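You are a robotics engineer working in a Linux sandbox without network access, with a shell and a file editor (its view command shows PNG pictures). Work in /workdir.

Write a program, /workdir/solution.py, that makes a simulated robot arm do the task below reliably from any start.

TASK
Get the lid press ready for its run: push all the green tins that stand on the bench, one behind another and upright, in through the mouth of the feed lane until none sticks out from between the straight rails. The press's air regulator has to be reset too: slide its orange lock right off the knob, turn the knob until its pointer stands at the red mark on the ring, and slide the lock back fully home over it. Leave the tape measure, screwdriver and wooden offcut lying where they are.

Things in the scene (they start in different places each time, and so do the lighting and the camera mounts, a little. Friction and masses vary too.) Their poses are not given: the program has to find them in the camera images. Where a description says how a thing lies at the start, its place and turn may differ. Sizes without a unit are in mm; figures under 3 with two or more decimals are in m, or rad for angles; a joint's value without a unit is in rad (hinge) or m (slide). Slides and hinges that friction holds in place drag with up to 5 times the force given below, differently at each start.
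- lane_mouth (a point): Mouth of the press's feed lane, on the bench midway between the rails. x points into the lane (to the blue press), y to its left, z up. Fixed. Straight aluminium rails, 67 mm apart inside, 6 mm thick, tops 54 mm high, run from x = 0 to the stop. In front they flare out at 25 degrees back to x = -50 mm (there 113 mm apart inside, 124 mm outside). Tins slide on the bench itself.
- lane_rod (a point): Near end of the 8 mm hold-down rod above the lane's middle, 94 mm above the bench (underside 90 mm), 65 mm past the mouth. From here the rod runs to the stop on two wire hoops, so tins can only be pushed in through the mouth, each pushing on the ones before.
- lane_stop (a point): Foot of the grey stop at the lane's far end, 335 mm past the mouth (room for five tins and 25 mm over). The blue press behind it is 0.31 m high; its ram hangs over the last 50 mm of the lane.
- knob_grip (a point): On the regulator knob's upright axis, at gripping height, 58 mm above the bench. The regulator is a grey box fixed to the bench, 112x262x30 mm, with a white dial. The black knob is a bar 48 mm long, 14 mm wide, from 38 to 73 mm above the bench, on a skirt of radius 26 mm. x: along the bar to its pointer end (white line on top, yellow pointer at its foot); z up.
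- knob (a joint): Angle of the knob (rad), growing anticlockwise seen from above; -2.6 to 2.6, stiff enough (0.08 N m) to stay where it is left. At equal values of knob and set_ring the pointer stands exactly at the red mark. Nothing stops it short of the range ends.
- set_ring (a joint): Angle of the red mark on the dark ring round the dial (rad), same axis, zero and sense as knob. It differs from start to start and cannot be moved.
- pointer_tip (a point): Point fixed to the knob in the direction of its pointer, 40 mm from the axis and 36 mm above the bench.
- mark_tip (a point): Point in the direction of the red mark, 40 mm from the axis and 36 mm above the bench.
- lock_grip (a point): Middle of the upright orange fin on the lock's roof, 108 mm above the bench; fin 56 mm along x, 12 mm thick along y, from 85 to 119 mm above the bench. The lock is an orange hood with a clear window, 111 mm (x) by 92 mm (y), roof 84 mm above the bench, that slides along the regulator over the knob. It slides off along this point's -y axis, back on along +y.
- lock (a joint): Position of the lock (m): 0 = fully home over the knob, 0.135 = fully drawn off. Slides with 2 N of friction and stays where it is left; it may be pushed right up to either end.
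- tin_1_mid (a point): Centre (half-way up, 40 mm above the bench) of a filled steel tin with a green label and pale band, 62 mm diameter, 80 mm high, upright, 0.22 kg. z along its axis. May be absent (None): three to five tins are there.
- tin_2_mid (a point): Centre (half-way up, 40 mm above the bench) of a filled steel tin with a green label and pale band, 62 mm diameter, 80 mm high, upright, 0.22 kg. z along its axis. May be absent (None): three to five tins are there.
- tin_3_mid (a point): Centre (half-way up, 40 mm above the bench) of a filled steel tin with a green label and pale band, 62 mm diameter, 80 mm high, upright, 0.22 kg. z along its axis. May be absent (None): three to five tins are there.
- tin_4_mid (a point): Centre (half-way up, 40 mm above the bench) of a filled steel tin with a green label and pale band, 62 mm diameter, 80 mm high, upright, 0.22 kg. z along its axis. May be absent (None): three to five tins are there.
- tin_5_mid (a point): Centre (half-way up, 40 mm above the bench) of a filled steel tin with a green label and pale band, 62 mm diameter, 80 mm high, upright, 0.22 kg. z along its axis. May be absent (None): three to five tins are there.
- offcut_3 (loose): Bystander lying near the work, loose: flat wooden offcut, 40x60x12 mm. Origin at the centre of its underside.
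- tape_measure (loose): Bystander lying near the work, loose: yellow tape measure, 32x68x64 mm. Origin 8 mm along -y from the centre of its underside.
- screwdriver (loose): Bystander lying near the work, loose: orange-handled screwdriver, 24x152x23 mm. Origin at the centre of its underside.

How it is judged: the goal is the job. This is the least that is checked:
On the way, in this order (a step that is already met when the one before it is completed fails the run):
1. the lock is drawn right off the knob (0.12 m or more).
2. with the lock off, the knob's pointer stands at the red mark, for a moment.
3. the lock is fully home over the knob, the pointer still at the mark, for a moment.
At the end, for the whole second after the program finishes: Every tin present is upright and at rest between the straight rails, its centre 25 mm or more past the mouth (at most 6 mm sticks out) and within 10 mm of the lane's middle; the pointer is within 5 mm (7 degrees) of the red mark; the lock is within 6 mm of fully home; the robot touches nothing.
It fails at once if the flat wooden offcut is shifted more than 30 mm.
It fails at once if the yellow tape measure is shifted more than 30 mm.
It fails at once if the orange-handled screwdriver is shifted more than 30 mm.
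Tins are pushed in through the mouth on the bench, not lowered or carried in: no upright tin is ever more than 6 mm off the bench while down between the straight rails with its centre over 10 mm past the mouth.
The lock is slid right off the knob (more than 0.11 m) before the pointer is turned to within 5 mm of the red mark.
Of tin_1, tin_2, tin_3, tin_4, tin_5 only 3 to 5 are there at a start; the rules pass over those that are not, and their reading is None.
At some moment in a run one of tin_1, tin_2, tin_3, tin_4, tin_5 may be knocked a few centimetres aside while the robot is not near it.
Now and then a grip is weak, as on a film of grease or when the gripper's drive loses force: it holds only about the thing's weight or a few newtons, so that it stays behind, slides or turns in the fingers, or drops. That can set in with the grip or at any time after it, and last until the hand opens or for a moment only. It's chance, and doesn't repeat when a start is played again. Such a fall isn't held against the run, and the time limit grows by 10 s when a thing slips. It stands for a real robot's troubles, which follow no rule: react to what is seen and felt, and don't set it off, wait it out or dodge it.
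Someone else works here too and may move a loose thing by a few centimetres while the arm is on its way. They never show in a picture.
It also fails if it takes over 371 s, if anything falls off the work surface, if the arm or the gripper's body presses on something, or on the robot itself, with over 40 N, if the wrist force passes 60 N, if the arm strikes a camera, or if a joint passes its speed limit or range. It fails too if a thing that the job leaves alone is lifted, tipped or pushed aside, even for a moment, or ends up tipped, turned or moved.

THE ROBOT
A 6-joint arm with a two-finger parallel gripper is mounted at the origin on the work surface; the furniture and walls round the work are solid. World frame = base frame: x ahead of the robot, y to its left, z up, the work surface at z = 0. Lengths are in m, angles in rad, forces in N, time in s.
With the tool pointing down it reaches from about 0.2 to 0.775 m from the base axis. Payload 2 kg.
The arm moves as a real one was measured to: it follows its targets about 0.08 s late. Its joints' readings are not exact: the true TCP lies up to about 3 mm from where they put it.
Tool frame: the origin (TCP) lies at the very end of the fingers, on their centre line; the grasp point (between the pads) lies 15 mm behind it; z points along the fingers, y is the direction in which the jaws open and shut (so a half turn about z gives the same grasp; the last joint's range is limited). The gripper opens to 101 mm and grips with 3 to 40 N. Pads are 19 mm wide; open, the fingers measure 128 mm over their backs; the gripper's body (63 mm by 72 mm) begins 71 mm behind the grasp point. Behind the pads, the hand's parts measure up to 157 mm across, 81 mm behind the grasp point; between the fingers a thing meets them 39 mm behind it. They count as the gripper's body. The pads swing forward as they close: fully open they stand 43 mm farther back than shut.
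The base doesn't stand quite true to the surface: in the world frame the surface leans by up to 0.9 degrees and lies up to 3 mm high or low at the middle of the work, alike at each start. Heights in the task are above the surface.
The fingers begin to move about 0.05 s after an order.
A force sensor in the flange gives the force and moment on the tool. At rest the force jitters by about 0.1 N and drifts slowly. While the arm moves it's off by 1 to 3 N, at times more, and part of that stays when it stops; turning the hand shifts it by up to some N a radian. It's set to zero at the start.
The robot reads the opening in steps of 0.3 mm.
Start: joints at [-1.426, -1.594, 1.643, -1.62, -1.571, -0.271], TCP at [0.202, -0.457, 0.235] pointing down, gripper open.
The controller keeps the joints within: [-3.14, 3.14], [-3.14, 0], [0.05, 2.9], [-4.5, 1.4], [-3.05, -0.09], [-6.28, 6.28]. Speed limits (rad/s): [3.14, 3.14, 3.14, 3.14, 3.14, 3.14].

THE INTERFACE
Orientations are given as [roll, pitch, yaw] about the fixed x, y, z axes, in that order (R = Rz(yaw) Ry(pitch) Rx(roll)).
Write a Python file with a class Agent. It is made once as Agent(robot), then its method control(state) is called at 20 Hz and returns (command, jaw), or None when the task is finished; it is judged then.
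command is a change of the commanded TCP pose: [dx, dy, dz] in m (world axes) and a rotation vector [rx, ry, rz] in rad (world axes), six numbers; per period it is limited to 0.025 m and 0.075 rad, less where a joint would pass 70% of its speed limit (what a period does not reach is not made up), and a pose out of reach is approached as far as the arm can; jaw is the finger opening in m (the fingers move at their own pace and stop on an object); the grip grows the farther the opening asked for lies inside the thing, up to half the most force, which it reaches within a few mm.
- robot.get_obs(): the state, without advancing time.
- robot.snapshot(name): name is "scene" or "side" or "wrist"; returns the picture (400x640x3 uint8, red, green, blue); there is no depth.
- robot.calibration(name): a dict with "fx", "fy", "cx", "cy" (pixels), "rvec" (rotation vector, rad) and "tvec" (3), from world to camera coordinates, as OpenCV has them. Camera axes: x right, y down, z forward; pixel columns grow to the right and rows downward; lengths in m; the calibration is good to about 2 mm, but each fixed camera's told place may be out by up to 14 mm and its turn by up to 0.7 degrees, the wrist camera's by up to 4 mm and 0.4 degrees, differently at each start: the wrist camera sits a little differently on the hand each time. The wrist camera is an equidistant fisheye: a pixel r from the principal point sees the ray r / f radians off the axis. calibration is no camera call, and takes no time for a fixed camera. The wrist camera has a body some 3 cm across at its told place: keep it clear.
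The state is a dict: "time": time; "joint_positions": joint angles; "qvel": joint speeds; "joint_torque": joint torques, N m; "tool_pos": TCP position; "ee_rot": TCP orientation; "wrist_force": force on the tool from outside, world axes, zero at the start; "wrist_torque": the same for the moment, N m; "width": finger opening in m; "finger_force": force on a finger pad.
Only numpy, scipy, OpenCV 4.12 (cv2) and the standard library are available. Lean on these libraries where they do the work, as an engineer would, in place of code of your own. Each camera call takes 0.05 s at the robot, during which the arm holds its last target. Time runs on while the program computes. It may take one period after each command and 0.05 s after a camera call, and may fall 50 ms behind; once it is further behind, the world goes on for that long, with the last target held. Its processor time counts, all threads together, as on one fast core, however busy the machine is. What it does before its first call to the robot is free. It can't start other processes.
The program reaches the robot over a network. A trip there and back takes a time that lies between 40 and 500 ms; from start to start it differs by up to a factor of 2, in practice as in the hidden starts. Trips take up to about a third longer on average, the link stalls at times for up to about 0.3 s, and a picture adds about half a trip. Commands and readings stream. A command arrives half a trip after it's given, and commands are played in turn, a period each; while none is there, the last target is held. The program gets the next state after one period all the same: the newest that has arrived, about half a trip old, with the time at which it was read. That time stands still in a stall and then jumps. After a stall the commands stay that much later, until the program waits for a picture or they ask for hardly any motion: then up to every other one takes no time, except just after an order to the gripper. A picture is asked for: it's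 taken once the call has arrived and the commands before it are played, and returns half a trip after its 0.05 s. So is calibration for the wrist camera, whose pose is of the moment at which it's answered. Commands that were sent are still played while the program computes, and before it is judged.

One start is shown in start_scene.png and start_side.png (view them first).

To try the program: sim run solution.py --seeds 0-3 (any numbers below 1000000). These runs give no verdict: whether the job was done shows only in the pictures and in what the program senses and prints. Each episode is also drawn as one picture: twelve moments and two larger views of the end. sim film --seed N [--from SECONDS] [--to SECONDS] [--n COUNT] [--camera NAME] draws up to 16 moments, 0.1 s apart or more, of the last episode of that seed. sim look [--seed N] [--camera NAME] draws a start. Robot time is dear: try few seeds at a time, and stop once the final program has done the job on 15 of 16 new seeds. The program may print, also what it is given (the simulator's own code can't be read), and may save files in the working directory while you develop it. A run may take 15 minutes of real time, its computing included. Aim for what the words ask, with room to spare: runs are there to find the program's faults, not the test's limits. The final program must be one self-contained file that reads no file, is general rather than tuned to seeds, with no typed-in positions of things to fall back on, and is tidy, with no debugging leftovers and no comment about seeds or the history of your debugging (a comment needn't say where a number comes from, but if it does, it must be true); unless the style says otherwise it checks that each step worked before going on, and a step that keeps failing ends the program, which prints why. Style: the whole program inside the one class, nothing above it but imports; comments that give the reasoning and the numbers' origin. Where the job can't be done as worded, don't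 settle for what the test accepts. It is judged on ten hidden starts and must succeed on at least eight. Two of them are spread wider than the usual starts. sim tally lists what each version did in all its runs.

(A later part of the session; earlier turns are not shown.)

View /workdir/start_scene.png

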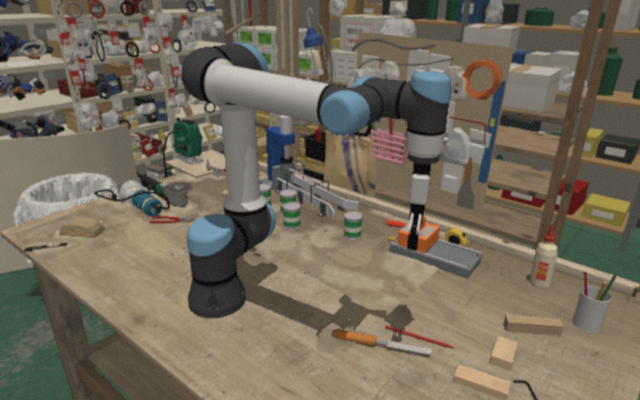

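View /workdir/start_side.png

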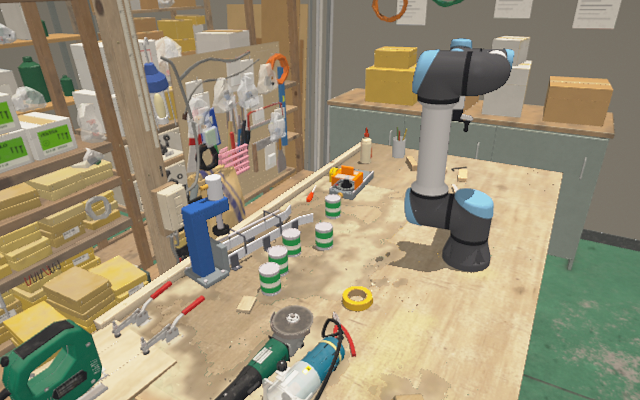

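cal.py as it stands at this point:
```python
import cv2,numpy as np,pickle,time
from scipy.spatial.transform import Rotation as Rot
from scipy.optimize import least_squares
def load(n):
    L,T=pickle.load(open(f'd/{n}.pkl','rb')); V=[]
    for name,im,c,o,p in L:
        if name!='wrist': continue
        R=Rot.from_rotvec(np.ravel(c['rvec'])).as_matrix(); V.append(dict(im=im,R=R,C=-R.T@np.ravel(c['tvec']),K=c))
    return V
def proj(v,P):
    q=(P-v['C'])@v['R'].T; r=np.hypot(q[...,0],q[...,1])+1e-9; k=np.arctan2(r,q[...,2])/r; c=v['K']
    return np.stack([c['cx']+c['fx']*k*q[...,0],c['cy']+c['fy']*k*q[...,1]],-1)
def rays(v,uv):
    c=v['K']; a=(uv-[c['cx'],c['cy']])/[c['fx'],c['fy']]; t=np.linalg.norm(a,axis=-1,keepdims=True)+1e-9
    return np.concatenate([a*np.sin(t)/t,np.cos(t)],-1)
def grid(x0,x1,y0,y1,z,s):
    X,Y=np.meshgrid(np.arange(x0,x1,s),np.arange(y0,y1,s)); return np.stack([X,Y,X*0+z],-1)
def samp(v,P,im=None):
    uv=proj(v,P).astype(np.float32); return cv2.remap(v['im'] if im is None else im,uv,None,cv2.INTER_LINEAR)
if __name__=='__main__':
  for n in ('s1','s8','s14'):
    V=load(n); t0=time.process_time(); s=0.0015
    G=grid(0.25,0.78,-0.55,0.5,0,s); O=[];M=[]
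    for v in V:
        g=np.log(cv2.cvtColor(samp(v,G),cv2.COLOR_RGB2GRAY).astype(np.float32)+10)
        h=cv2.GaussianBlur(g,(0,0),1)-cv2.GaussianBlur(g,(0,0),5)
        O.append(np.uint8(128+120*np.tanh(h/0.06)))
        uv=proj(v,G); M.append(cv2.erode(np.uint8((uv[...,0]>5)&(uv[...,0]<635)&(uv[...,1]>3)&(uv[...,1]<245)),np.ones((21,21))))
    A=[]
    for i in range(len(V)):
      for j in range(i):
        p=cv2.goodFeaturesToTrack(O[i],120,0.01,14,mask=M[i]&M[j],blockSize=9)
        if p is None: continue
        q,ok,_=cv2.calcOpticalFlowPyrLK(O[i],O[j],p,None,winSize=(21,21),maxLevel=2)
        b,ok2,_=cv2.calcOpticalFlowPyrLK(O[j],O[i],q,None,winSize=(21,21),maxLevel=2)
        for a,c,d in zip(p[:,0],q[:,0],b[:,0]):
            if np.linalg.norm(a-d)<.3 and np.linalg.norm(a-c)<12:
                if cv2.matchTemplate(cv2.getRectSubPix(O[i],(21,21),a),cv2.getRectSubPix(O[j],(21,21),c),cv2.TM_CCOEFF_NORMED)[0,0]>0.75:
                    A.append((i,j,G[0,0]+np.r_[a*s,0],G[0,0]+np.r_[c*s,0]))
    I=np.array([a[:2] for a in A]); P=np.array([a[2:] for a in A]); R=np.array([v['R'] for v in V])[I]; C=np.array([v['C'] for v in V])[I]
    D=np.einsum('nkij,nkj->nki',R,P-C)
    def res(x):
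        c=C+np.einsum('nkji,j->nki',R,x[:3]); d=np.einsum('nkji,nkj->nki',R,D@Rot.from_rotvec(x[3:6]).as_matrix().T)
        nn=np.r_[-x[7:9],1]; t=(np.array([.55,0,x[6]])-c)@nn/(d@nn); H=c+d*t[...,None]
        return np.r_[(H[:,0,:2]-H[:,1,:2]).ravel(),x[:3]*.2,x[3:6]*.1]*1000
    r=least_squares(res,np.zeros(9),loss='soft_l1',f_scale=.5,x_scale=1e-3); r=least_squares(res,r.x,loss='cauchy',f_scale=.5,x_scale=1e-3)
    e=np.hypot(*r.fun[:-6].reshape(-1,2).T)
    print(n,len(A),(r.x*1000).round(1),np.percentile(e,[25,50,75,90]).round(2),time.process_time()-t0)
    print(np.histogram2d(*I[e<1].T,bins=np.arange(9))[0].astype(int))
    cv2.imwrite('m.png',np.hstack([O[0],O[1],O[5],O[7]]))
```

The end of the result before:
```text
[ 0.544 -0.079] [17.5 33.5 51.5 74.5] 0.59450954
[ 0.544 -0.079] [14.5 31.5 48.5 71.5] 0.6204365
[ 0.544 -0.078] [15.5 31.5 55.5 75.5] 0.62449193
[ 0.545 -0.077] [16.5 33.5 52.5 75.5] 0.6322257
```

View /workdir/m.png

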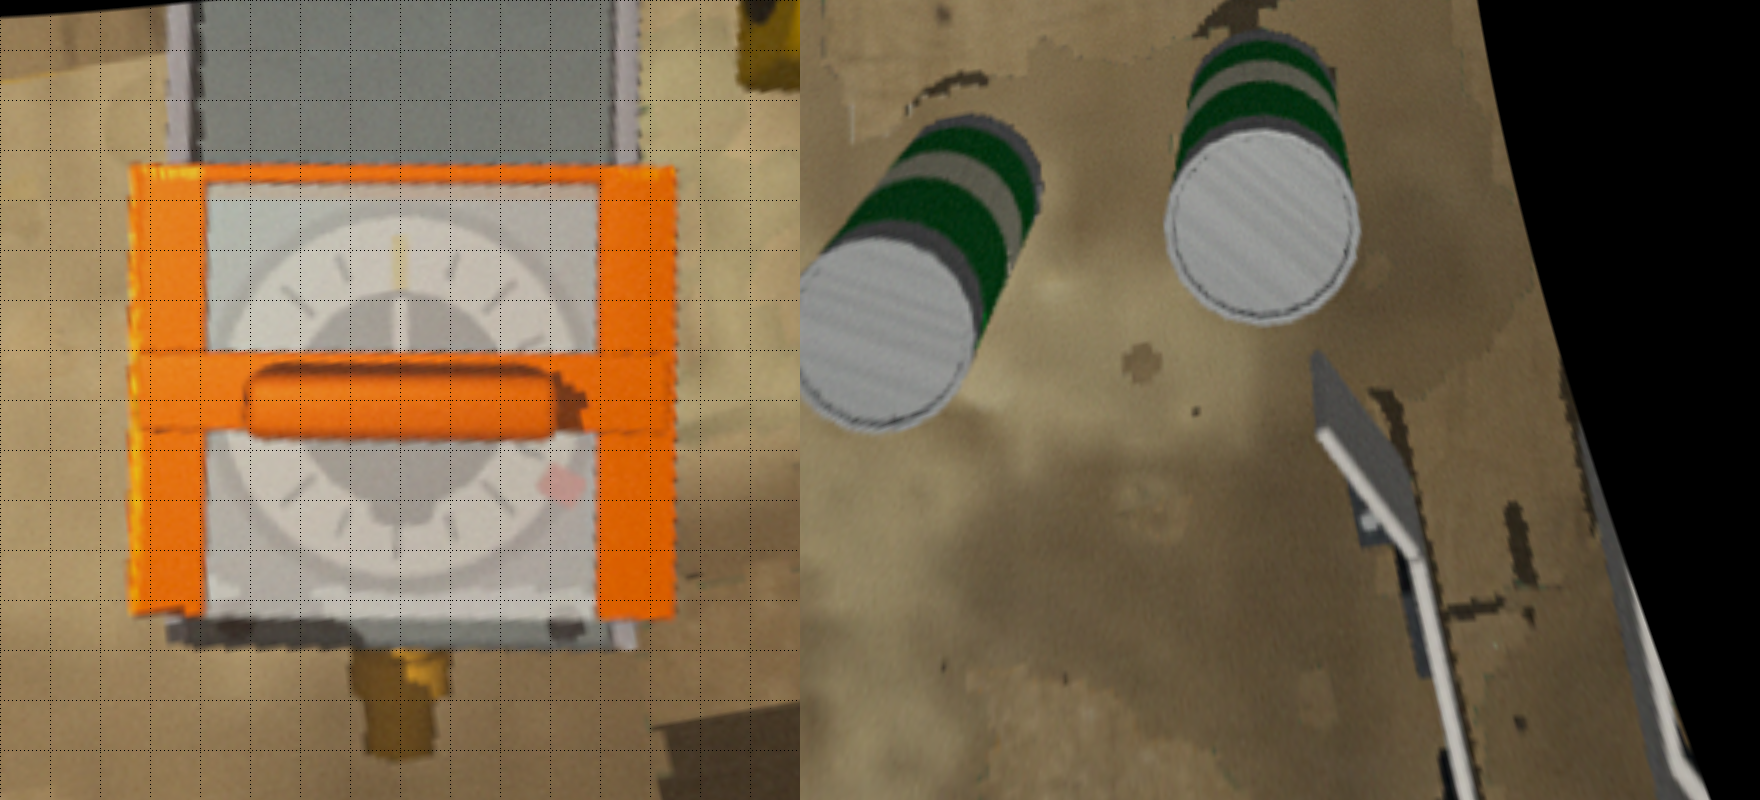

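```bash
cd /workdir; cat > solution.py <<'E'
from types import SimpleNamespace

import cv2
import numpy as np
from scipy.ndimage import distance_transform_edt, gaussian_filter1d
from scipy.optimize import least_squares
from scipy.sparse import coo_matrix
from scipy.sparse.csgraph import dijkstra
from scipy.spatial.transform import Rotation


class Agent:
    """Resets the regulator, then feeds the tins into the lane, seeing with the wrist camera only.

    The job is one generator that yields a command per period. It works in the bench frame (the
    world frame levelled to the surface as the camera measures it). A hand pose is
    [x, y, z, yaw, tilt]: yaw is the direction of the camera's side of the hand, the jaws open at
    right angles to it, and tilt swings the fingertips forward towards that side. A thing's frame
    is [x, y, yaw]. Sizes are the task's unless a comment says otherwise.
    """

    PERIOD = 0.05
    OPEN = 0.101
    TRAVEL_Z = 0.15       # shut fingertips pass 31 mm over the lock's fin, the tallest thing but the press

    TIN_R, TIN_H = 0.031, 0.080
    BAND = (0.049, 0.071)  # heights of the label's upper green band, read off pictures
    # At a tin's width the pads stand 12 mm back, so this puts the tips at 60 mm: over the 54 mm
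    # rails, with 20 mm of tin between them.
    TIN_GRIP_Z = 0.048
    LIFT = 0.036          # clears the screwdriver (23 mm), yet a tin dropped from here lands on its base
    STAGE_X = -0.045      # a tin set down here stands in the flare with 18 mm to spare at each side
    SEATED_X = 0.043      # midway between just inside (31 mm) and five tins hard at the stop (56 mm)
    PUSH_Z = 0.035        # below the tin's middle so that it slides, above the screwdriver
    PUSH_TILT = 0.35      # fingertips lead, so the wider linkage behind them misses the tin's rim
    PUSH_LEAD = 0.009     # the pads' front edge is this far ahead of the TCP (19 mm pads, tilted)

    LOCK_TRAVEL = 0.135
    FIN_Z = 0.097         # fingertips 12 mm over the lock's roof, 22 mm down the fin
    KNOB_Z = 0.045        # fingertips 7 mm over the knob's skirt, 28 mm down the bar

    # Camera stations (hand poses) that cover the bench within reach, all higher than the press.
    STATIONS = ([0.53, -0.22, 0.30, 0, 0], [0.56, 0.02, 0.30, 0, 0], [0.46, 0.24, 0.30, 0, 0])
    AREA = (0.20, 0.79, -0.60, 0.62)  # x and y limits of the searched part of the bench

    class Failure(Exception):
        """A step that kept failing."""

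    def __init__(self, robot):
        self.robot = robot
        self.state = robot.get_obs()
        self.jaw = self.OPEN
        self.sent = np.array(self.state["tool_pos"]), Rotation.from_euler("xyz", self.state["ee_rot"])
        self.pose = np.r_[self.state["tool_pos"], self.state["ee_rot"][2], 0.0]
        self.bench_rot, self.bench_origin = Rotation.identity(), np.zeros(3)
        self.camera_error = np.zeros(6)   # shift and turn, in the camera's own axes
        self.force_bias = np.zeros(3)     # the sensor's offset that turns with the hand
        self.stale = 0                    # periods for which no new reading has come
        self.lane = self.regulator = None
        self.tins = []                    # centres of the tins that are not in the lane yet
        self.clutter = None
        self.job = self.run()

    def control(self, state):
        self.stale = self.stale + 1 if state["time"] == self.state["time"] else 0
        self.state = state
        command = next(self.job, None)
        return None if command is None else (command, self.jaw)

    def run(self):
        try:
            yield from self.survey_cell()
            yield from self.reset_regulator()
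            yield from self.feed_tins()
            print("Done: regulator reset and all tins in the lane.")
        except self.Failure as why:
            print("Stopped:", why)
        yield from self.rise()
        yield from self.settle()

    # ------------------------------------------------------------------ plane geometry

    @staticmethod
    def wrap(angle):
        return (angle + np.pi) % (2 * np.pi) - np.pi

    @staticmethod
    def heading(angle):
        return np.stack([np.cos(angle), np.sin(angle)], -1)

    @staticmethod
    def place(frame, points):
        """Points (x, y and perhaps z) given in a frame, in bench coordinates."""
        points = np.array(points, float)
        c, s = np.cos(frame[2]), np.sin(frame[2])
        points[..., :2] = points[..., :2] @ [[c, s], [-s, c]] + frame[:2]
        return points

    def local(self, frame, xy):
        return self.place([0, 0, -frame[2]], np.asarray(xy) - frame[:2])

    @staticmethod
    def grid(area, step, z=0.0):
        x, y = np.meshgrid(np.arange(area[0], area[1], step), np.arange(area[2], area[3], step))
        return np.stack([x, y, np.full_like(x, z)], -1)

    @staticmethod
    def clearance(points, obstacles):
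        """Distance from each point to the nearest obstacle; these are (end, end, radius) capsules."""
        nearest = np.full(points.shape[:-1], np.inf)
        for a, b, radius in obstacles:
            along = np.clip((points - a) @ (b - a) / max((b - a) @ (b - a), 1e-12), 0, 1)
            gap = np.linalg.norm(points - a - along[..., None] * (b - a), axis=-1) - radius
            nearest = np.minimum(nearest, gap)
        return nearest

    # ------------------------------------------------------------------ motion and touch

    def step(self, pose):
        """The command that takes the target from where it was last sent to this pose."""
        self.pose = np.array(pose, float)
        position = self.bench_origin + self.bench_rot.apply(self.pose[:3])
        turn = self.bench_rot * Rotation.from_euler("xyz", [np.pi, -self.pose[4], self.pose[3]])
        command = np.r_[position - self.sent[0], (turn * self.sent[1].inv()).as_rotvec()]
        self.sent = position, turn
        return command

    def position(self):
        return self.bench_rot.inv().apply(self.state["tool_pos"] - self.bench_origin)

    def force(self):
        turn = Rotation.from_euler("xyz", self.state["ee_rot"])
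        return self.state["wrist_force"] - turn.apply(self.force_bias)

    def hold(self, periods):
        for _ in range(periods):
            yield np.zeros(6)

    def settle(self):
        """Waits until the readings show that the arm has played all commands and stands still."""
        still = 0
        for _ in range(40):
            yield np.zeros(6)
            near = np.linalg.norm(self.state["tool_pos"] - self.sent[0]) < 0.002
            still = still + 1 if near and np.abs(self.state["qvel"]).max() < 0.01 else 0
            if still >= 2:
                return

    def move(self, *waypoints, speed=0.25, limit=20.0, watch=None):
        """Follows straight lines through the poses. Returns False if cut short, which it is when
        the force changes by more than limit or when watch() turns true."""
        path = np.vstack([self.pose, *waypoints])
        legs = np.diff(path, axis=0)
        # 1.1 rad/s is about three quarters of the most that a command may turn.
        times = np.maximum(np.linalg.norm(legs[:, :3], axis=1) / speed, np.hypot(legs[:, 3], legs[:, 4]) / 1.1)
        clock = np.r_[0, np.cumsum(times + 1e-6)]
        # Averaging an even pace over 0.1 to 0.4 s gives ramps of 0.6 m/s2 or so at both ends.
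        ramp = 8 if speed > 0.1 else 4 if speed > 0.02 else 2
        pace = np.convolve(np.ones(int(clock[-1] / self.PERIOD) + 1), np.ones(ramp))
        zero = self.force()
        for t in np.cumsum(pace) / pace.sum() * clock[-1]:
            # Slow moves expect contact, so they don't run on blind while the link stalls.
            while speed <= 0.05 and self.stale >= 2:
                yield np.zeros(6)
            yield self.step([np.interp(t, clock, column) for column in path.T])
            if np.linalg.norm(self.force() - zero) > limit or (watch and watch()):
                return False
        return True

    def shifted(self, x=0.0, y=0.0, z=0.0):
        return self.pose + [x, y, z, 0, 0]

    def relieve(self):
        """Takes back the commands that were under way when a contact was felt."""
        yield from self.move(np.r_[self.position(), self.pose[3:]], speed=0.06, limit=np.inf)

    def rise(self):
        if self.pose[2] < self.TRAVEL_Z:
            yield from self.move(self.shifted(z=self.TRAVEL_Z - self.pose[2]), limit=np.inf)

    def go(self, pose):
        """Moves through free space: up to travel height, across, and down to the pose."""
        pose = np.array(pose, float)
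        corners = [np.r_[p[:2], max(p[2], self.TRAVEL_Z), p[3:]] for p in (self.pose, pose)]
        for _ in range(3):
            if not (yield from self.move(*corners, pose, limit=30.0)):
                yield from self.relieve()
                raise self.Failure("the hand met something where the way should be free")
            yield from self.settle()
            if np.linalg.norm(self.state["tool_pos"] - self.sent[0]) < 0.002:
                return
            # The controller dropped part of the motion (joint speed or reach): start from the truth.
            self.sent = np.array(self.state["tool_pos"]), Rotation.from_euler("xyz", self.state["ee_rot"])
            self.pose[:3], corners = self.position(), []
        raise self.Failure(f"the arm cannot reach {pose[:3].round(3)}")

    def set_jaw(self, opening):
        """Orders an opening and waits until the fingers are there or have stopped on something."""
        self.jaw = opening
        widths = []
        for _ in range(50):
            yield np.zeros(6)
            if not self.stale:
                widths.append(self.state["width"])
            stopped = len(widths) > 12 and np.ptp(widths[-4:]) < 0.0005
            if stopped or abs(self.state["width"] - opening) < 0.001:
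                return

    # ------------------------------------------------------------------ pictures

    def look(self, pose):
        """Goes to a pose and returns the view from there."""
        yield from self.go(pose)
        image = self.robot.snapshot("wrist")
        view = SimpleNamespace(image=image, told=self.robot.calibration("wrist"))
        # Ratios of colours hardly change in the arm's shadow, where brightness falls by half.
        r, g, b = cv2.split(image.astype(np.float32) + 8)
        view.green = np.clip(((g - np.maximum(r, b)) / g - 0.05) / 0.15, 0, 1)  # labels
        view.warm = np.clip(((r - b) / r - 0.58) / 0.16, 0, 1)                  # orange, red, yellow
        view.metal = np.log(b / r)                                              # grey against wood
        view.bright = np.log(r + g + b)
        # The hand is black, apart from its linkage in the bottom quarter of the picture.
        hand = np.uint8(cv2.blur(image, (3, 3)).max(axis=2) < 26)
        hand[:200], hand[305:] = 0, 1
        view.clear = np.float32(cv2.dilate(hand, np.ones((7, 7))) == 0)
        self.aim(view)
        return view

    def aim(self, view):
        """Works out the camera's corrected pose in the bench frame."""
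        told = Rotation.from_rotvec(np.ravel(view.told["rvec"])).inv()
        eye = told.apply(self.camera_error[:3] - np.ravel(view.told["tvec"]))
        view.eye = self.bench_rot.inv().apply(eye - self.bench_origin)
        view.axes = (self.bench_rot.inv() * told * Rotation.from_rotvec(self.camera_error[3:])).as_matrix()

    @staticmethod
    def sample(view, points, *layers):
        """The named layers' values where a 2-D array of points appears in the fisheye picture."""
        ray = np.float32(points - view.eye) @ np.float32(view.axes)
        off_axis = np.hypot(ray[..., 0], ray[..., 1]) + np.float32(1e-9)
        scale = np.arctan2(off_axis, ray[..., 2]) / off_axis
        u = np.float32(view.told["cx"] + view.told["fx"] * scale * ray[..., 0])
        v = np.float32(view.told["cy"] + view.told["fy"] * scale * ray[..., 1])
        return [cv2.remap(getattr(view, name), u, v, cv2.INTER_LINEAR) for name in layers]

    def calibrate(self, views):
        """Finds the camera's mounting error and the bench's plane: with both right, a mark in the
        wood lands on the same spot from every view, whichever way the hand is turned."""
        step = 0.0015
        plan = self.grid(self.AREA, step)
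        textures, masks = [], []
        for view in views:
            bright, clear = self.sample(view, plan, "bright", "clear")
            grain = cv2.GaussianBlur(bright, (0, 0), 1) - cv2.GaussianBlur(bright, (0, 0), 5)
            textures.append(np.uint8(128 + 120 * np.tanh(grain / 0.06)))
            masks.append(cv2.erode(np.uint8(clear > 0.99), np.ones((21, 21))))
        pairs, spots = [], []
        for i, j in zip(*np.triu_indices(len(views), 1)):
            here = cv2.goodFeaturesToTrack(textures[i], 150, 0.01, 14, mask=masks[i] & masks[j], blockSize=9)
            if here is None:
                continue
            there = cv2.calcOpticalFlowPyrLK(textures[i], textures[j], here, None, winSize=(21, 21), maxLevel=2)[0]
            for a, b in zip(here[:, 0], there[:, 0]):
                if np.linalg.norm(a - b) * step > 0.018:  # more than the stated errors can explain
                    continue
                patches = cv2.getRectSubPix(textures[i], (21, 21), a), cv2.getRectSubPix(textures[j], (21, 21), b)
                if cv2.matchTemplate(*patches, cv2.TM_CCOEFF_NORMED)[0, 0] > 0.75:
                    pairs.append((i, j))
                    spots.append(plan[0, 0] + step * np.array([[*a, 0], [*b, 0]]))
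        if len(pairs) < 40:
            raise self.Failure("too little of the bench's grain is visible to calibrate the camera")
        axes = np.array([view.axes for view in views])[np.array(pairs)]
        eyes = np.array([view.eye for view in views])[np.array(pairs)]
        rays = np.einsum("nkji,nkj->nki", axes, np.array(spots) - eyes)
        middle = np.mean(spots, axis=(0, 1))

        def misfit(x):
            eye = eyes + axes @ x[:3]
            ray = np.einsum("nkij,nkj->nki", axes, rays @ Rotation.from_rotvec(x[3:6]).as_matrix().T)
            normal = np.r_[-x[7:], 1]
            hit = eye + ray * ((middle + [0, 0, x[6]] - eye) @ normal / (ray @ normal))[..., None]
            # Weak priors settle what the views can't tell apart (camera height and bench height).
            return 1000 * np.r_[(hit[:, 0, :2] - hit[:, 1, :2]).ravel(), 0.3 * x[:3], 0.15 * x[3:6], 0.1 * x[6:]]

        x = np.zeros(9)
        for loss in ("soft_l1", "cauchy"):  # shadows and raised things give false matches
            x = least_squares(misfit, x, loss=loss, f_scale=0.5, x_scale=1e-3, max_nfev=25).x
        self.camera_error = x[:6]
        self.bench_rot = Rotation.from_rotvec([x[8], -x[7], 0])
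        self.bench_origin = middle + [0, 0, x[6]] - self.bench_rot.apply(middle)
        self.pose[:3] = self.position()
        for view in views:
            self.aim(view)

    def mosaic(self, views, layer, z, step, prepare=lambda picture: picture):
        """Mean top view of a layer at height z; things at that height coincide, others smear."""
        plan = self.grid(self.AREA, step, z)
        total = count = 0
        for view in views:
            picture, clear = self.sample(view, plan, layer, "clear")
            clear = cv2.erode(clear, np.ones((3, 3)))
            total, count = total + prepare(picture) * clear, count + clear
        return np.float32(total / np.maximum(count, 1))

    def match(self, picture, step, strokes):
        """The frame in which weighted line strokes (end, end, weight) best fit a mosaic."""
        counts = [int(np.linalg.norm(np.subtract(a, b)) / step) + 2 for a, b, _ in strokes]
        points = np.vstack([np.linspace(a, b, n) for (a, b, _), n in zip(strokes, counts)])
        weights = np.repeat([w for _, _, w in strokes], counts)
        best = (-np.inf, None)
        for yaw in np.radians(np.arange(-180, 180, 2.5)):
            cells = np.rint(self.place([0, 0, yaw], points) / step).astype(int)
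            corner = np.minimum(cells.min(axis=0), 0)
            kernel = np.zeros((np.maximum(cells.max(axis=0), 0) - corner + 1)[::-1], np.float32)
            np.add.at(kernel, tuple((cells - corner).T[::-1]), weights)
            score = cv2.filter2D(picture, -1, kernel, anchor=tuple(map(int, -corner)), borderType=cv2.BORDER_CONSTANT)
            _, top, _, (i, j) = cv2.minMaxLoc(score)
            if top > best[0]:
                best = top, np.array([self.AREA[0] + i * step, self.AREA[2] + j * step, yaw])
        return best[1]

    def fit(self, views, frame, edges, reaches=(0.006, 0.003, 0.002)):
        """Moves a frame until its model's edges lie on the pictures' edges.

        An edge is (points, outward normals, layer, contrast, side). Going outward the layer falls by
        at least contrast (rises, if that is negative). Side +1 or -1 keeps only the points whose normal
        is turned to or from the camera. Returns the frame and the share of visible points that fit.
        """
        frame = np.array(frame, float)
        for reach in reaches:
            offsets = np.arange(-reach - 0.001, reach + 0.0011, 0.00025)
            rows, shifts, visible = [], [], 0
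            for view in views:
                for points, normals, layer, contrast, side in edges:
                    p, n = self.place(frame, points), self.place([0, 0, frame[2]], normals)
                    lines = p[:, None] + offsets[:, None] * np.c_[n, np.zeros(len(n))][:, None]
                    values, clear = self.sample(view, lines, layer, "clear")
                    facing = np.sum((view.eye - p)[:, :2] * n, axis=1) / (view.eye[2] - p[:, 2])
                    # A wall must lean 0.15 into view to show its pattern; under 0.02 it doesn't show.
                    usable = (clear.min(axis=1) > 0.99) & {1: facing > 0.15, -1: facing < 0.02, 0: True}[side]
                    slope = -gaussian_filter1d(values / contrast, 3, axis=1, order=1, mode="nearest")[:, 4:-4]
                    found = usable & (slope.max(axis=1) > 0.1)  # about a step of one contrast
                    arm = p[:, :2] - frame[:2]
                    rows.append(np.c_[n, arm[:, 0] * n[:, 1] - arm[:, 1] * n[:, 0]][found])
                    shifts.append(offsets[4:-4][slope.argmax(axis=1)][found])
                    visible += usable.sum()
            rows, shifts = np.vstack(rows), np.concatenate(shifts)
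            if len(shifts) < 8:
                return frame, 0.0
            # The last rows keep still what the edges leave free, such as the turn of a circle.
            rows, shifts = np.vstack([rows, np.diag([0.1, 0.1, 0.01])]), np.r_[shifts, 0, 0, 0]
            result = least_squares(lambda x: rows @ x - 1000 * shifts, np.zeros(3), jac=lambda x: rows.copy(),
                                   loss="cauchy", f_scale=250 * reach, max_nfev=15)
            frame += result.x / 1000
        return frame, np.sum(np.abs(result.fun[:-3]) < 1.2) / visible

    @staticmethod
    def straight_edge(a, b, z, count, *kind):
        """Edge from a to b, with the outside on its right."""
        run = np.subtract(b, a) / np.linalg.norm(np.subtract(b, a))
        return (np.linspace([*a, z], [*b, z], count), np.tile([run[1], -run[0]], (count, 1)), *kind)

    def round_edge(self, radius, z, *kind):
        normals = self.heading(np.linspace(0, 2 * np.pi, 60, endpoint=False))
        return (np.c_[radius * normals, np.full(60, z)], normals, *kind)

    # ------------------------------------------------------------------ finding things

    def find_lane(self, views):
        def thin_lines(picture):
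            return np.clip(cv2.morphologyEx(picture, cv2.MORPH_TOPHAT, np.ones((7, 7))), 0, 0.2)

        strokes = []
        for s in (1, -1):
            # The flares alone fix the place along the lane, so they count treble.
            for a, b, weight in (((0, s * 0.0365), (0.26, s * 0.0365), 1), ((0, s * 0.0365), (-0.05, s * 0.0595), 3)):
                strokes.append((a, b, weight))
                strokes += [(np.add(a, (0, d)), np.add(b, (0, d)), -weight / 2) for d in (0.013, -0.013)]
        frame = self.match(self.mosaic(views, "metal", 0.05, 0.003, thin_lines), 0.003, strokes)
        return self.fit_lane(views, frame, (0.012, 0.008, 0.004, 0.002))

    def fit_lane(self, views, frame, reaches):
        edges = []
        for s in (1, -1):
            for y, flare_y, way in ((0.0335, 0.0568, s), (0.0395, 0.0634, -s)):
                flare = np.linspace((0, s * y), (-0.05, s * flare_y), 9)
                for a, b, count in (((0.005, s * y), (0.26, s * y), 30), (flare[7], flare[1], 20)):
                    # Only the top edges turned from the camera stand against the bench.
                    edges.append(self.straight_edge(*(a, b)[::way], 0.054, count, "metal", 0.06, -1))
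        frame, share = self.fit(views, frame, edges, reaches)
        if share < 0.3:
            raise self.Failure("the feed lane is not to be seen")
        return frame

    def find_lock(self, views):
        # From above the lock's orange frame is an H (sizes read off pictures).
        strokes = [((x, -0.044), (x, 0.044), w) for s in (1, -1) for x, w in ((s * 0.047, 1), (s * 0.068, -0.5))]
        strokes += [((-0.04, 0), (0.04, 0), 1)] + [((-0.025, y), (0.025, y), -0.5) for y in (-0.03, 0.03, -0.06, 0.06)]
        frame = self.match(self.mosaic(views, "warm", 0.084, 0.004), 0.004, strokes)

        def evidence(way):
            """The grey box runs on towards -y; the brass air fitting sticks out at +y."""
            box = self.place(way, self.grid((-0.03, 0.031, -0.18, -0.12), 0.01, 0.03))
            fitting = self.place(way, self.grid((-0.004, 0.005, 0.072, 0.09), 0.004, 0.018))
            return sum(self.sample(view, box, "metal")[0].mean() * self.sample(view, box, "clear")[0].mean()
                       + self.sample(view, fitting, "warm")[0].mean() for view in views)

        frame = max(frame, frame + [0, 0, np.pi], key=evidence)
        frame[2] = self.wrap(frame[2])
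        return self.fit_lock(views, frame)

    def fit_lock(self, views, frame):
        edges = [self.straight_edge((-0.05, -0.0455), (0.05, -0.0455), 0.084, 20, "warm", 0.4, -1)]
        for s in (1, -1):
            sides = [((s * 0.055, -s * 0.04), (s * 0.055, s * 0.04), 20),
                     ((s * 0.052, s * 0.0455), (s * 0.042, s * 0.0455), 5),
                     ((-s * 0.042, s * 0.0455), (-s * 0.052, s * 0.0455), 5),
                     ((s * 0.0395, s * 0.038), (s * 0.0395, s * 0.014), 6),
                     ((s * 0.0395, -s * 0.014), (s * 0.0395, -s * 0.038), 6)]
            edges += [self.straight_edge(a, b, 0.084, count, "warm", 0.4, -1) for a, b, count in sides]
        frame, share = self.fit(views, frame, edges, (0.01, 0.005, 0.002))
        if share < 0.4:
            raise self.Failure("the regulator's lock is not to be seen")
        return frame

    def find_tins(self, view, area):
        """Centres of the upright tins whose sides this view shows, best seen first."""
        step = 0.003
        plan = self.grid(area, step)
        to_eye = view.eye[:2] - plan[..., :2]
        bearing = np.arctan2(to_eye[..., 1], to_eye[..., 0])
        lean = np.linalg.norm(to_eye, axis=-1) / (view.eye[2] - self.TIN_H)

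        def seen(layer, radius, z, turns):
            rings = [np.dstack([plan[..., :2] + radius * self.heading(bearing + a), plan[..., 2] + z]) for a in turns]
            return np.mean([self.sample(view, ring, layer)[0] for ring in rings], axis=0)

        # A tin shows green on its upper band, and none on the pale band below or the lid above.
        score = (seen("green", self.TIN_R, np.mean(self.BAND), (-1.1, -0.6, 0, 0.6, 1.1))
                 - 0.5 * seen("green", self.TIN_R, 0.04, (-0.6, 0, 0.6))
                 - seen("green", 0.026, self.TIN_H, (-0.9, 0, 0.9))
                 - seen("green", 0.012, self.TIN_H, (0, np.pi))) * (lean > 0.2)
        score = cv2.blur(np.float32(score), (2, 2))
        edges = [self.round_edge(self.TIN_R, self.TIN_H, "metal", 0.06, -1),
                 self.round_edge(self.TIN_R, self.BAND[0], "green", 0.4, 1),
                 self.round_edge(self.TIN_R, self.BAND[1], "green", -0.4, 1)]
        tins = []
        while score.max() > 0.45:
            guess = plan[np.unravel_index(score.argmax(), score.shape)][:2]
            frame, share = self.fit([view], [*guess, 0], edges)
            upright = share > 0.45
            if upright:
                tins.append(frame[:2])
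            score[np.linalg.norm(plan[..., :2] - guess, axis=-1) < (0.055 if upright else 0.015)] = 0
        return tins

    @staticmethod
    def around(xy, reach):
        return xy[0] - reach, xy[0] + reach, xy[1] - reach, xy[1] + reach

    def list_tins(self, views):
        """Notes the tins outside the lane, each as seen from the nearest camera station."""
        sightings = [(np.linalg.norm(tin - view.eye[:2]), tuple(tin))
                     for view in views for tin in self.find_tins(view, self.AREA)]
        self.tins = []
        for _, tin in sorted(sightings):
            if not self.at_lane(tin) and all(np.linalg.norm(tin - other) > 0.055 for other in self.tins):
                self.tins.append(np.array(tin))

    def at_lane(self, tin):
        """Whether a tin is in the lane, or so placed in the flare that a push takes it in."""
        x, y = self.local(self.lane, tin)
        return -0.07 < x < 0.335 and abs(y) < 0.025

    def survey_cell(self):
        # Two more views with the hand turned show the camera's mounting error.
        stations = [[0.54, -0.17, 0.24, -1.3, 0], *self.STATIONS, [0.54, -0.03, 0.24, np.pi / 2, 0]]
        views, turns, forces = [], [], []
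        for station in stations:
            views.append((yield from self.look(station)))
            turns.append(Rotation.from_euler("xyz", self.state["ee_rot"]).as_matrix()[:2, :2])
            forces.append(self.state["wrist_force"][:2])
        # The force sensor's zero shifts as the hand turns: a constant offset in the hand's axes.
        model = np.vstack([np.c_[turn, np.eye(2)] for turn in turns])
        self.force_bias[:2] = np.linalg.lstsq(model, np.concatenate(forces), rcond=None)[0][:2]
        self.calibrate(views)
        self.lane = self.find_lane(views)
        self.regulator = self.find_lock(views)
        self.list_tins(views)
        self.clutter = self.mosaic(views, "warm", 0.015, 0.005) > 0.6
        if not self.tins:
            raise self.Failure("no tins are to be seen")

    # ------------------------------------------------------------------ the regulator

    def look_down_on(self, xy, yaw, z):
        """View from nearly straight above: the camera is 92 mm out from the TCP (its calibration)
        and sees little beyond the vertical, so it stands 30 mm past the spot."""
        return (yield from self.look([*(xy - 0.062 * self.heading(yaw)), z, yaw, 0]))

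    def locate_lock(self, expected):
        """Where the lock stands on its slide (0 is home) and its frame, from a fresh picture."""
        spot = self.place(self.regulator, [0, -expected])
        view = yield from self.look_down_on(spot, self.regulator[2], 0.17)
        travels = np.arange(-0.01, self.LOCK_TRAVEL + 0.01, 0.002)
        rim = np.array([[x, y, 0.084] for x in (-0.047, 0.047) for y in np.linspace(-0.045, 0.045, 19)])
        cover = self.sample(view, self.place(self.regulator, rim - travels[:, None, None] * [0, 1, 0]), "warm")[0]
        guess = self.place(self.regulator, [0, -travels[cover.mean(axis=1).argmax()]])
        frame = self.fit_lock([view], [*guess, self.regulator[2]])
        return -self.local(self.regulator, frame[:2])[1], frame

    def slide_lock(self, start, goal):
        """Slides the lock to one end. The fingers straddle the fin without gripping it, so one pad
        pushes it and an error in the slide's direction puts no side load on the arm."""
        for attempt in range(5):
            travel, frame = yield from self.locate_lock(start)
            if abs(travel - goal) < (0.006 if goal else 0.003):
                return
            if attempt == 4:
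                break
            way = self.heading(self.regulator[2] - np.pi / 2) * np.sign(goal - travel)
            self.jaw = 0.034
            yield from self.go([*frame[:2], self.TRAVEL_Z - 0.015, self.regulator[2], 0])
            if (yield from self.move(self.shifted(z=self.FIN_Z - self.pose[2]), speed=0.04, limit=8.0)):
                yield from self.set_jaw(0.016)
                zero = self.force()
                # Fast up to 5 mm short of the end, against at most 10 N of friction...
                yield from self.move(self.shifted(*way * max(abs(goal - travel) - 0.005, 0.003)), speed=0.05, limit=22.0)
                # ...then creeping until the end stop adds 5 N to the drag.
                drag = max((zero - self.force())[:2] @ way, 2.0)
                yield from self.move(self.shifted(*way * 0.014), speed=0.005,
                                     watch=lambda: (zero - self.force())[:2] @ way > min(drag, 12.0) + 5.0)
                yield from self.relieve()
                yield from self.set_jaw(0.034)
            else:
                yield from self.relieve()
            start = goal
        raise self.Failure(f"the lock stays at {1000 * travel:.0f} mm and won't go to {1000 * goal:.0f} mm")

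    def reset_regulator(self):
        _, self.regulator = yield from self.locate_lock(0.0)
        yield from self.slide_lock(0.0, self.LOCK_TRAVEL)
        self.jaw = self.OPEN
        for yaw in (0, 1.5):
            yield from self.look_down_on(self.regulator[:2], self.regulator[2] + yaw, 0.13)
        yield from self.slide_lock(self.LOCK_TRAVEL, 0.0)

    # ------------------------------------------------------------------ the tins

    def press(self):
        """The press with its ram and foot, as a capsule (its 100 mm width is read off pictures)."""
        return (*self.place(self.lane, [[0.32, 0], [0.42, 0]]), 0.055)

    def hoops(self):
        """The rod and its hoops, which stand as high as the open fingers."""
        return (*self.place(self.lane, [[0.11, 0], [0.33, 0]]), 0.047)

    def obstacles(self, tins):
        """All that a tin carried low could hit."""
        rails = [(*self.place(self.lane, [[0, s * 0.0365], end]), 0.003)
                 for s in (1, -1) for end in ([-0.05, s * 0.06], [0.335, s * 0.0365])]
        lane = (*self.place(self.lane, [[0.04, 0], [0.335, 0]]), 0.035)
        regulator = (*self.place(self.regulator, [[0, 0.03], [0, -0.15]]), 0.07)
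        return rails + [lane, self.hoops(), self.press(), regulator] + [(tin, tin, self.TIN_R) for tin in tins]

    def route(self, tin, others, goal):
        """Cheapest way (and its cost) to carry a tin low to the goal, keeping off solid things and,
        where that is cheap, off the coloured tools that it only just clears."""
        step = 0.005
        plan = self.grid(self.AREA, step)[..., :2]
        room = self.clearance(plan, self.obstacles(others)) - self.TIN_R
        tools = distance_transform_edt(~self.clutter) * step - self.TIN_R
        cost = (1 + (np.maximum(0.03 - room, 0) / 0.008) ** 2 + 200 * (room < 0.004) + 3 * (tools < 0.01)).ravel()
        index = np.arange(cost.size).reshape(room.shape)
        links = [(index[:, :-1], index[:, 1:], 1), (index[:-1], index[1:], 1),
                 (index[:-1, :-1], index[1:, 1:], 2 ** 0.5), (index[:-1, 1:], index[1:, :-1], 2 ** 0.5)]
        a, b, length = (np.concatenate([np.broadcast_to(link[k], link[0].shape).ravel() for link in links])
                        for k in range(3))
        graph = coo_matrix((length * (cost[a] + cost[b]), (a, b)), shape=(cost.size, cost.size))
        plan = plan.reshape(-1, 2)
        node, end = (np.linalg.norm(plan - p, axis=1).argmin() for p in (tin, goal))
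        costs, towards = dijkstra(graph, directed=False, indices=end, return_predecessors=True)
        nodes = [node]
        while nodes[-1] != end:
            nodes.append(towards[nodes[-1]])
        return costs[node], np.vstack([tin, gaussian_filter1d(plan[nodes], 1.5, axis=0, mode="nearest")[1:-1], goal])

    def grasp_yaw(self, tin, others):
        """The hand's turn that leaves most room round the fingers and the camera, preferring the
        turn in which the tin is set down."""
        low = [self.hoops(), self.press(), (self.regulator[:2], self.regulator[:2], 0.07)]
        low += [(other, other, self.TIN_R) for other in others]
        fingers = np.array([[x, y] for x in (-0.015, 0.015) for y in (-0.078, -0.05, 0.05, 0.078)])

        def merit(turn):
            hand = [*tin, self.lane[2] + turn]
            camera = self.clearance(self.place(hand, [0.092, 0]), [self.press()]) - 0.035
            return min(self.clearance(self.place(hand, fingers), low).min(), camera, 0.025) - 0.002 * abs(turn)

        return self.lane[2] + max(np.radians(np.arange(-180, 91, 15)), key=merit)

    def nearest_tin(self, view, expected):
        """Updates the list with the tins near a spot; returns the nearest and the rest of the list."""
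        seen = [tin for tin in self.find_tins(view, self.around(expected, 0.14)) if not self.at_lane(tin)]
        seen.sort(key=lambda tin: np.linalg.norm(tin - expected))
        self.tins = seen + [old for old in self.tins
                            if all(np.linalg.norm(old - tin) > 0.055 for tin in [expected, *seen])]
        if seen and np.linalg.norm(seen[0] - expected) < 0.09:
            return seen[0], self.tins[1:]
        return None, self.tins

    def pick(self, tin):
        """Closes the fingers on the tin near this spot. Returns whether they hold it."""
        self.jaw = self.OPEN
        others = [other for other in self.tins if other is not tin]
        for _ in range(3):
            view = yield from self.look([*tin, self.TRAVEL_Z - 0.03, self.grasp_yaw(tin, others), 0])
            tin, others = self.nearest_tin(view, tin)
            if tin is None:
                return False
            if np.linalg.norm(tin - self.pose[:2]) > 0.02:  # it has been moved: choose the turn anew
                continue
            # Wide open, the fingertips stay above the tins even at gripping height, so a last look
            # from there still leaves the hand free to follow a tin that was moved meanwhile.
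            if not (yield from self.move([*tin, self.TIN_GRIP_Z, *self.pose[3:]], speed=0.09, limit=10.0)):
                yield from self.relieve()
                return False
            tin, others = self.nearest_tin((yield from self.look(self.pose)), tin)
            if tin is None:
                return False
            if np.linalg.norm(tin - self.pose[:2]) < 0.008:
                yield from self.move(self.shifted(*(tin - self.pose[:2])), speed=0.06)
                yield from self.set_jaw(0.05)
                return not self.tin_lost()
        return False

    def tin_lost(self):
        return abs(self.state["width"] - 2 * self.TIN_R) > 0.005

    def carry(self, tin, goal):
        """Takes a tin to the goal and stands it there. After a slip, notes where it was left."""
        if (yield from self.pick(tin)):
            self.tins.pop(0)
            _, path = self.route(self.pose[:2], self.tins, goal)
            high = self.TIN_GRIP_Z + self.LIFT
            yaws = np.linspace(self.pose[3], self.lane[2], len(path))
            held = yield from self.move(self.shifted(z=self.LIFT), speed=0.08, limit=12.0, watch=self.tin_lost)
            held = held and (yield from self.move(*[[*p, high, yaw, 0] for p, yaw in zip(path, yaws)],
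                                                  speed=0.11, limit=12.0, watch=self.tin_lost))
            if self.tin_lost():
                print("A tin slipped out of the fingers; looking for it again.")
            else:
                if not held:
                    yield from self.relieve()
                yield from self.settle()
                # The tin may have crept down between the pads, so the bench is felt for all the way.
                if not (yield from self.move(self.shifted(z=self.TIN_GRIP_Z - self.pose[2]), speed=0.014,
                                             limit=5.0, watch=self.tin_lost)):
                    yield from self.relieve()
            self.tins.append(self.position()[:2])
        yield from self.set_jaw(self.OPEN)

    def look_at_mouth(self):
        """The hindmost tin at the mouth in lane coordinates, or None. Seen from beside the lane, where
        its label shows over the rail and the bench's height doesn't bear on its depth in the lane."""
        side = np.sign(self.local(self.lane, [0, 0])[1])
        self.jaw = self.OPEN
        view = yield from self.look([*self.place(self.lane, [-0.03, 0.1 * side]), self.TRAVEL_Z, self.lane[2], 0])
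        seen = self.find_tins(view, self.around(self.place(self.lane, [-0.03, 0]), 0.16))
        self.tins = [tin for tin in seen + [old for old in self.tins
                                            if all(np.linalg.norm(old - tin) > 0.055 for tin in seen)]
                     if not self.at_lane(tin)]
        return min((self.local(self.lane, tin) for tin in seen if self.at_lane(tin)), key=lambda p: p[0], default=None)

    def push(self, tin):
        """Pushes the tin at this place in the lane's frame, and those before it, with shut fingertips."""
        def behind(x, y):
            return [*self.place(self.lane, [x - self.TIN_R - self.PUSH_LEAD, y]), self.PUSH_Z, self.lane[2], self.PUSH_TILT]

        start = behind(tin[0] - 0.012, tin[1])
        self.jaw = 0.0
        yield from self.go(np.add(start, [0, 0, 0.065, 0, 0]))
        if (yield from self.move(start, speed=0.05, limit=8.0)):
            yield from self.settle()
            zero = self.force()
            # Five tins weigh 11 N, so a push of 22 N means a jam or the stop.
            for x, speed in ((self.SEATED_X - 0.01, 0.035), (self.SEATED_X, 0.012)):
                if not (yield from self.move(behind(max(x, tin[0]), 0), speed=speed,
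                                             watch=lambda: np.linalg.norm(self.force() - zero) > 22.0)):
                    break
            else:
                yield from self.settle()
            yield from self.relieve()
            yield from self.move(self.shifted(*-0.015 * self.heading(self.lane[2]), 0.005), speed=0.08, limit=np.inf)
        else:
            yield from self.relieve()
        yield from self.rise()

    def in_the_way(self):
        """The tins that stand where the staged tin or the pushing hand has to go."""
        corridor = (*self.place(self.lane, [[-0.115, 0], [self.STAGE_X, 0]]), 0.04)
        return [tin for tin in self.tins if self.clearance(tin, [corridor]) < self.TIN_R]

    def parking_spot(self, tin):
        """The nearest free spot well away from the mouth."""
        plan = self.grid(self.AREA, 0.005)[..., :2]
        corridor = (*self.place(self.lane, [[-0.115, 0], [0, 0]]), 0.06)
        room = np.minimum(self.clearance(plan, [corridor] + self.obstacles([t for t in self.tins if t is not tin])),
                          distance_transform_edt(~self.clutter) * 0.005)
        free = plan[(room > 0.06) & (np.linalg.norm(plan, axis=-1) < np.linalg.norm(self.lane[:2]))]
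        return free[np.linalg.norm(free - tin, axis=1).argmin()]

    def feed_tins(self):
        """Looks at the mouth, does the one thing that is next, and looks again, so that a knock or a
        slip is met like any other state of the bench."""
        view = yield from self.look([*self.place(self.lane, [0.0, 0]), self.TRAVEL_Z, self.lane[2], 0])
        self.lane = self.fit_lane([view], self.lane, (0.005, 0.003, 0.002))
        stage = self.place(self.lane, [self.STAGE_X, 0])
        pushes = fetches = 0
        while pushes <= 4 and fetches <= 6:
            last = yield from self.look_at_mouth()
            sticks_out = last is not None and last[0] < self.TIN_R + 0.004
            blocking = self.in_the_way()
            if len(blocking) > (0 if sticks_out else 1):
                tin = min(blocking, key=lambda t: self.local(self.lane, t)[0])
                fetches += 1
                yield from self.carry(tin, self.parking_spot(tin))
            elif sticks_out:
                pushes, fetches = pushes + 1, 0
                yield from self.push(last)
            else:
                if not self.tins:
                    views = []
                    for station in self.STATIONS[::-1]:
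                        views.append((yield from self.look(station)))
                    self.list_tins(views)
                    if not self.tins:
                        return
                tin = min(blocking or self.tins,
                          key=lambda t: self.route(t, [o for o in self.tins if o is not t], stage)[0])
                pushes, fetches = 0, fetches + 1
                yield from self.carry(tin, stage)
        raise self.Failure("a tin won't go into the lane" if pushes > 4 else "a tin could not be brought to the mouth")
E
cat > off.py <<'E'
import pickle,numpy as np,cv2,time,sys
from solution import Agent
class Rb:
    def get_obs(s): return dict(tool_pos=np.zeros(3),ee_rot=np.zeros(3),time=0)
    def snapshot(s,n): return s.im
    def calibration(s,n): return s.c
def mk():
    a=Agent(Rb()); 
    def go(p): return; yield
    a.go=go; a.settle=lambda: go(0); return a
def view(a,im,c):
    a.robot.im,a.robot.c=im,c
    try: next(a.look(None))
    except StopIteration as e: return e.value
def spy(a):
    f=a.fit; a.shares=[]
    def g(*x,**k):
        r=f(*x,**k); a.shares.append(round(float(r[1]),2)); return r
    a.fit=g
if __name__=='__main__':
  np.set_printoptions(precision=4,suppress=True,linewidth=200)
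  for n in ('s1','s8','s14'):
    L,T=pickle.load(open(f'd/{n}.pkl','rb')); a=mk(); spy(a)
    V=[view(a,l[1],l[2]) for l in L]; S=[V[i] for i in (7,0,1,2,4)]
    t=time.process_time(); a.calibrate(S); print(n,a.camera_error,a.bench_rot.as_rotvec(),a.bench_origin,time.process_time()-t)
    for v in V: a.aim(v)
    t=time.process_time(); a.lane=a.find_lane(S); print('lane',a.lane,a.shares[-1],time.process_time()-t)
    for i in (1,3,4): print('   ',a.fit_lane([V[i]],a.lane,(.005,.003,.002)),a.shares[-1])
    t=time.process_time(); k=a.find_lock(S); print('lock',k,a.shares[-1],time.process_time()-t)
    for i in (0,1,5,6,7):
        try: print('   ',a.fit_lock([V[i]],k),a.shares[-1])
        except Exception as e: print(e,a.shares[-1])
    for v in V:
        a.shares=[]; t=time.process_time(); r=a.find_tins(v,a.AREA); print(np.array(sorted(r,key=lambda p:p[1])).ravel(),a.shares,round(time.process_time()-t,2))
E
python3 off.py
```

```text
s1 [ 0.0024 -0.0007 -0.0004  0.0019  0.001   0.0005] [-0.0003 -0.0086  0.    ] [ 0.     -0.     -0.0048] 0.4271302469999998
lane [0.6292 0.0806 1.5667] 0.76 0.590334047
    [0.6291 0.0806 1.5672] 0.71
    [0.6295 0.0802 1.5685] 0.91
    [0.6293 0.0809 1.5662] 0.88
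lock [ 0.493  -0.37   -0.1489] 0.9 0.29634912400000024
    [ 0.493  -0.3703 -0.1473] 1.0
    [ 0.4932 -0.369  -0.1495] 1.0
    [ 0.4932 -0.3699 -0.1475] 1.0
    [ 0.4938 -0.3699 -0.1481] 0.79
    [ 0.4932 -0.37   -0.1453] 1.0
[ 0.4481 -0.1439  0.4442  0.0366  0.496   0.1282  0.3833  0.3749  0.4475  0.4734] [0.54, 0.58, 0.63, 0.7, 0.74, 0.08] 0.09
[ 0.4481 -0.1431  0.4438  0.0379  0.4963  0.1292  0.3827  0.3766  0.4478  0.4749] [0.7, 0.67, 0.79, 0.77, 0.68] 0.09
[ 0.4479 -0.1418  0.4438  0.0387  0.4958  0.1295  0.3827  0.3774  0.4477  0.4752] [0.72, 0.84, 0.74, 0.79, 0.93] 0.08
[ 0.449  -0.1415  0.4442  0.0385  0.4973  0.1293  0.4481  0.4746] [0.57, 0.68, 0.77, 0.69, 0.0] 0.09
[0.4451 0.0387 0.4963 0.1296] [0.65, 0.79] 0.07
[ 0.4483 -0.1435] [0.89] 0.06
[ 0.4493 -0.1442  0.4448  0.0361  0.4967  0.1275  0.3837  0.3735] [0.67, 0.5, 0.68, 0.69] 0.08
[ 0.4478 -0.1445] [0.77] 0.06
s8 [ 0.0013 -0.0007 -0.0004  0.0003 -0.0019 -0.0058] [-0.0008 -0.0098  0.    ] [ 0.     -0.     -0.0054] 0.3611581049999999
lane [ 0.6196 -0.0189  1.5328] 0.83 0.6018778300000003
    [ 0.6197 -0.019   1.5324] 0.9
    [ 0.6202 -0.0187  1.5316] 0.91
    [ 0.6195 -0.0178  1.5317] 0.81
lock [ 0.4802 -0.3664 -0.1131] 0.93 0.2964785939999999
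    [ 0.4803 -0.3668 -0.1116] 0.98
    [ 0.4802 -0.3656 -0.1136] 0.97
    [ 0.4803 -0.3659 -0.1113] 0.98
    [ 0.4812 -0.3663 -0.1101] 1.0
    [ 0.4801 -0.3664 -0.1143] 1.0
[0.4166 0.114  0.3498 0.2533 0.4357 0.4592] [0.58, 0.52, 0.59] 0.07
[0.4166 0.1155 0.351  0.2537 0.4357 0.4607] [0.67, 0.63, 0.68] 0.07
[0.4162 0.1167 0.3503 0.2545 0.4353 0.461 ] [0.78, 0.73, 0.47] 0.07
[0.4183 0.116  0.4358 0.4606] [0.6, 1.0] 0.07
[0.4171 0.1165] [0.74] 0.06
[] [] 0.05
[0.4177 0.1139] [0.66, 0.4, 0.41, 0.42, 0.09, 0.0, 0.0] 0.09
[] [] 0.05
s14 [-0.0018 -0.0012 -0.0005 -0.0015  0.0038 -0.0018] [-0.0005 -0.0166  0.    ] [ 0.0001 -0.     -0.0077] 0.3502670400000003
lane [ 0.6497 -0.0011  1.5464] 0.8 0.6078781729999996
    [ 0.6498 -0.0018  1.547 ] 0.94
    [ 0.6506 -0.0009  1.5488] 0.87
    [ 0.6494 -0.0004  1.5434] 0.78
lock [ 0.5608 -0.2917  0.172 ] 0.77 0.3013023549999998
    [ 0.5606 -0.2916  0.1744] 1.0
    [ 0.5609 -0.2899  0.1825] 0.97
    [ 0.5598 -0.2911  0.1796] 0.84
    [ 0.5618 -0.2911  0.179 ] 1.0
    [ 0.5603 -0.2925  0.1738] 0.96
[ 0.4902 -0.1153  0.4199 -0.0479  0.5255  0.0545  0.3656  0.2979] [0.65, 0.72, 0.73, 0.81] 0.08
[ 0.4904 -0.1141  0.4197 -0.0467  0.3656  0.2991] [0.67, 0.9, 0.87] 0.07
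[ 0.4906 -0.1128  0.4199 -0.0456  0.5255  0.0575  0.3658  0.2999] [0.8, 0.87, 0.75, 0.82] 0.08
[ 0.492  -0.1126  0.5272  0.0566] [0.84, 0.66] 0.07
[ 0.4209 -0.0451  0.5254  0.0574] [0.78, 0.7] 0.07
[] [] 0.05
[ 0.4909 -0.1151  0.4207 -0.0486  0.5266  0.0538  0.367   0.2963] [0.52, 0.84, 0.74, 0.8] 0.08
[ 0.4904 -0.1168  0.4206 -0.0502] [0.76, 0.67] 0.07
```

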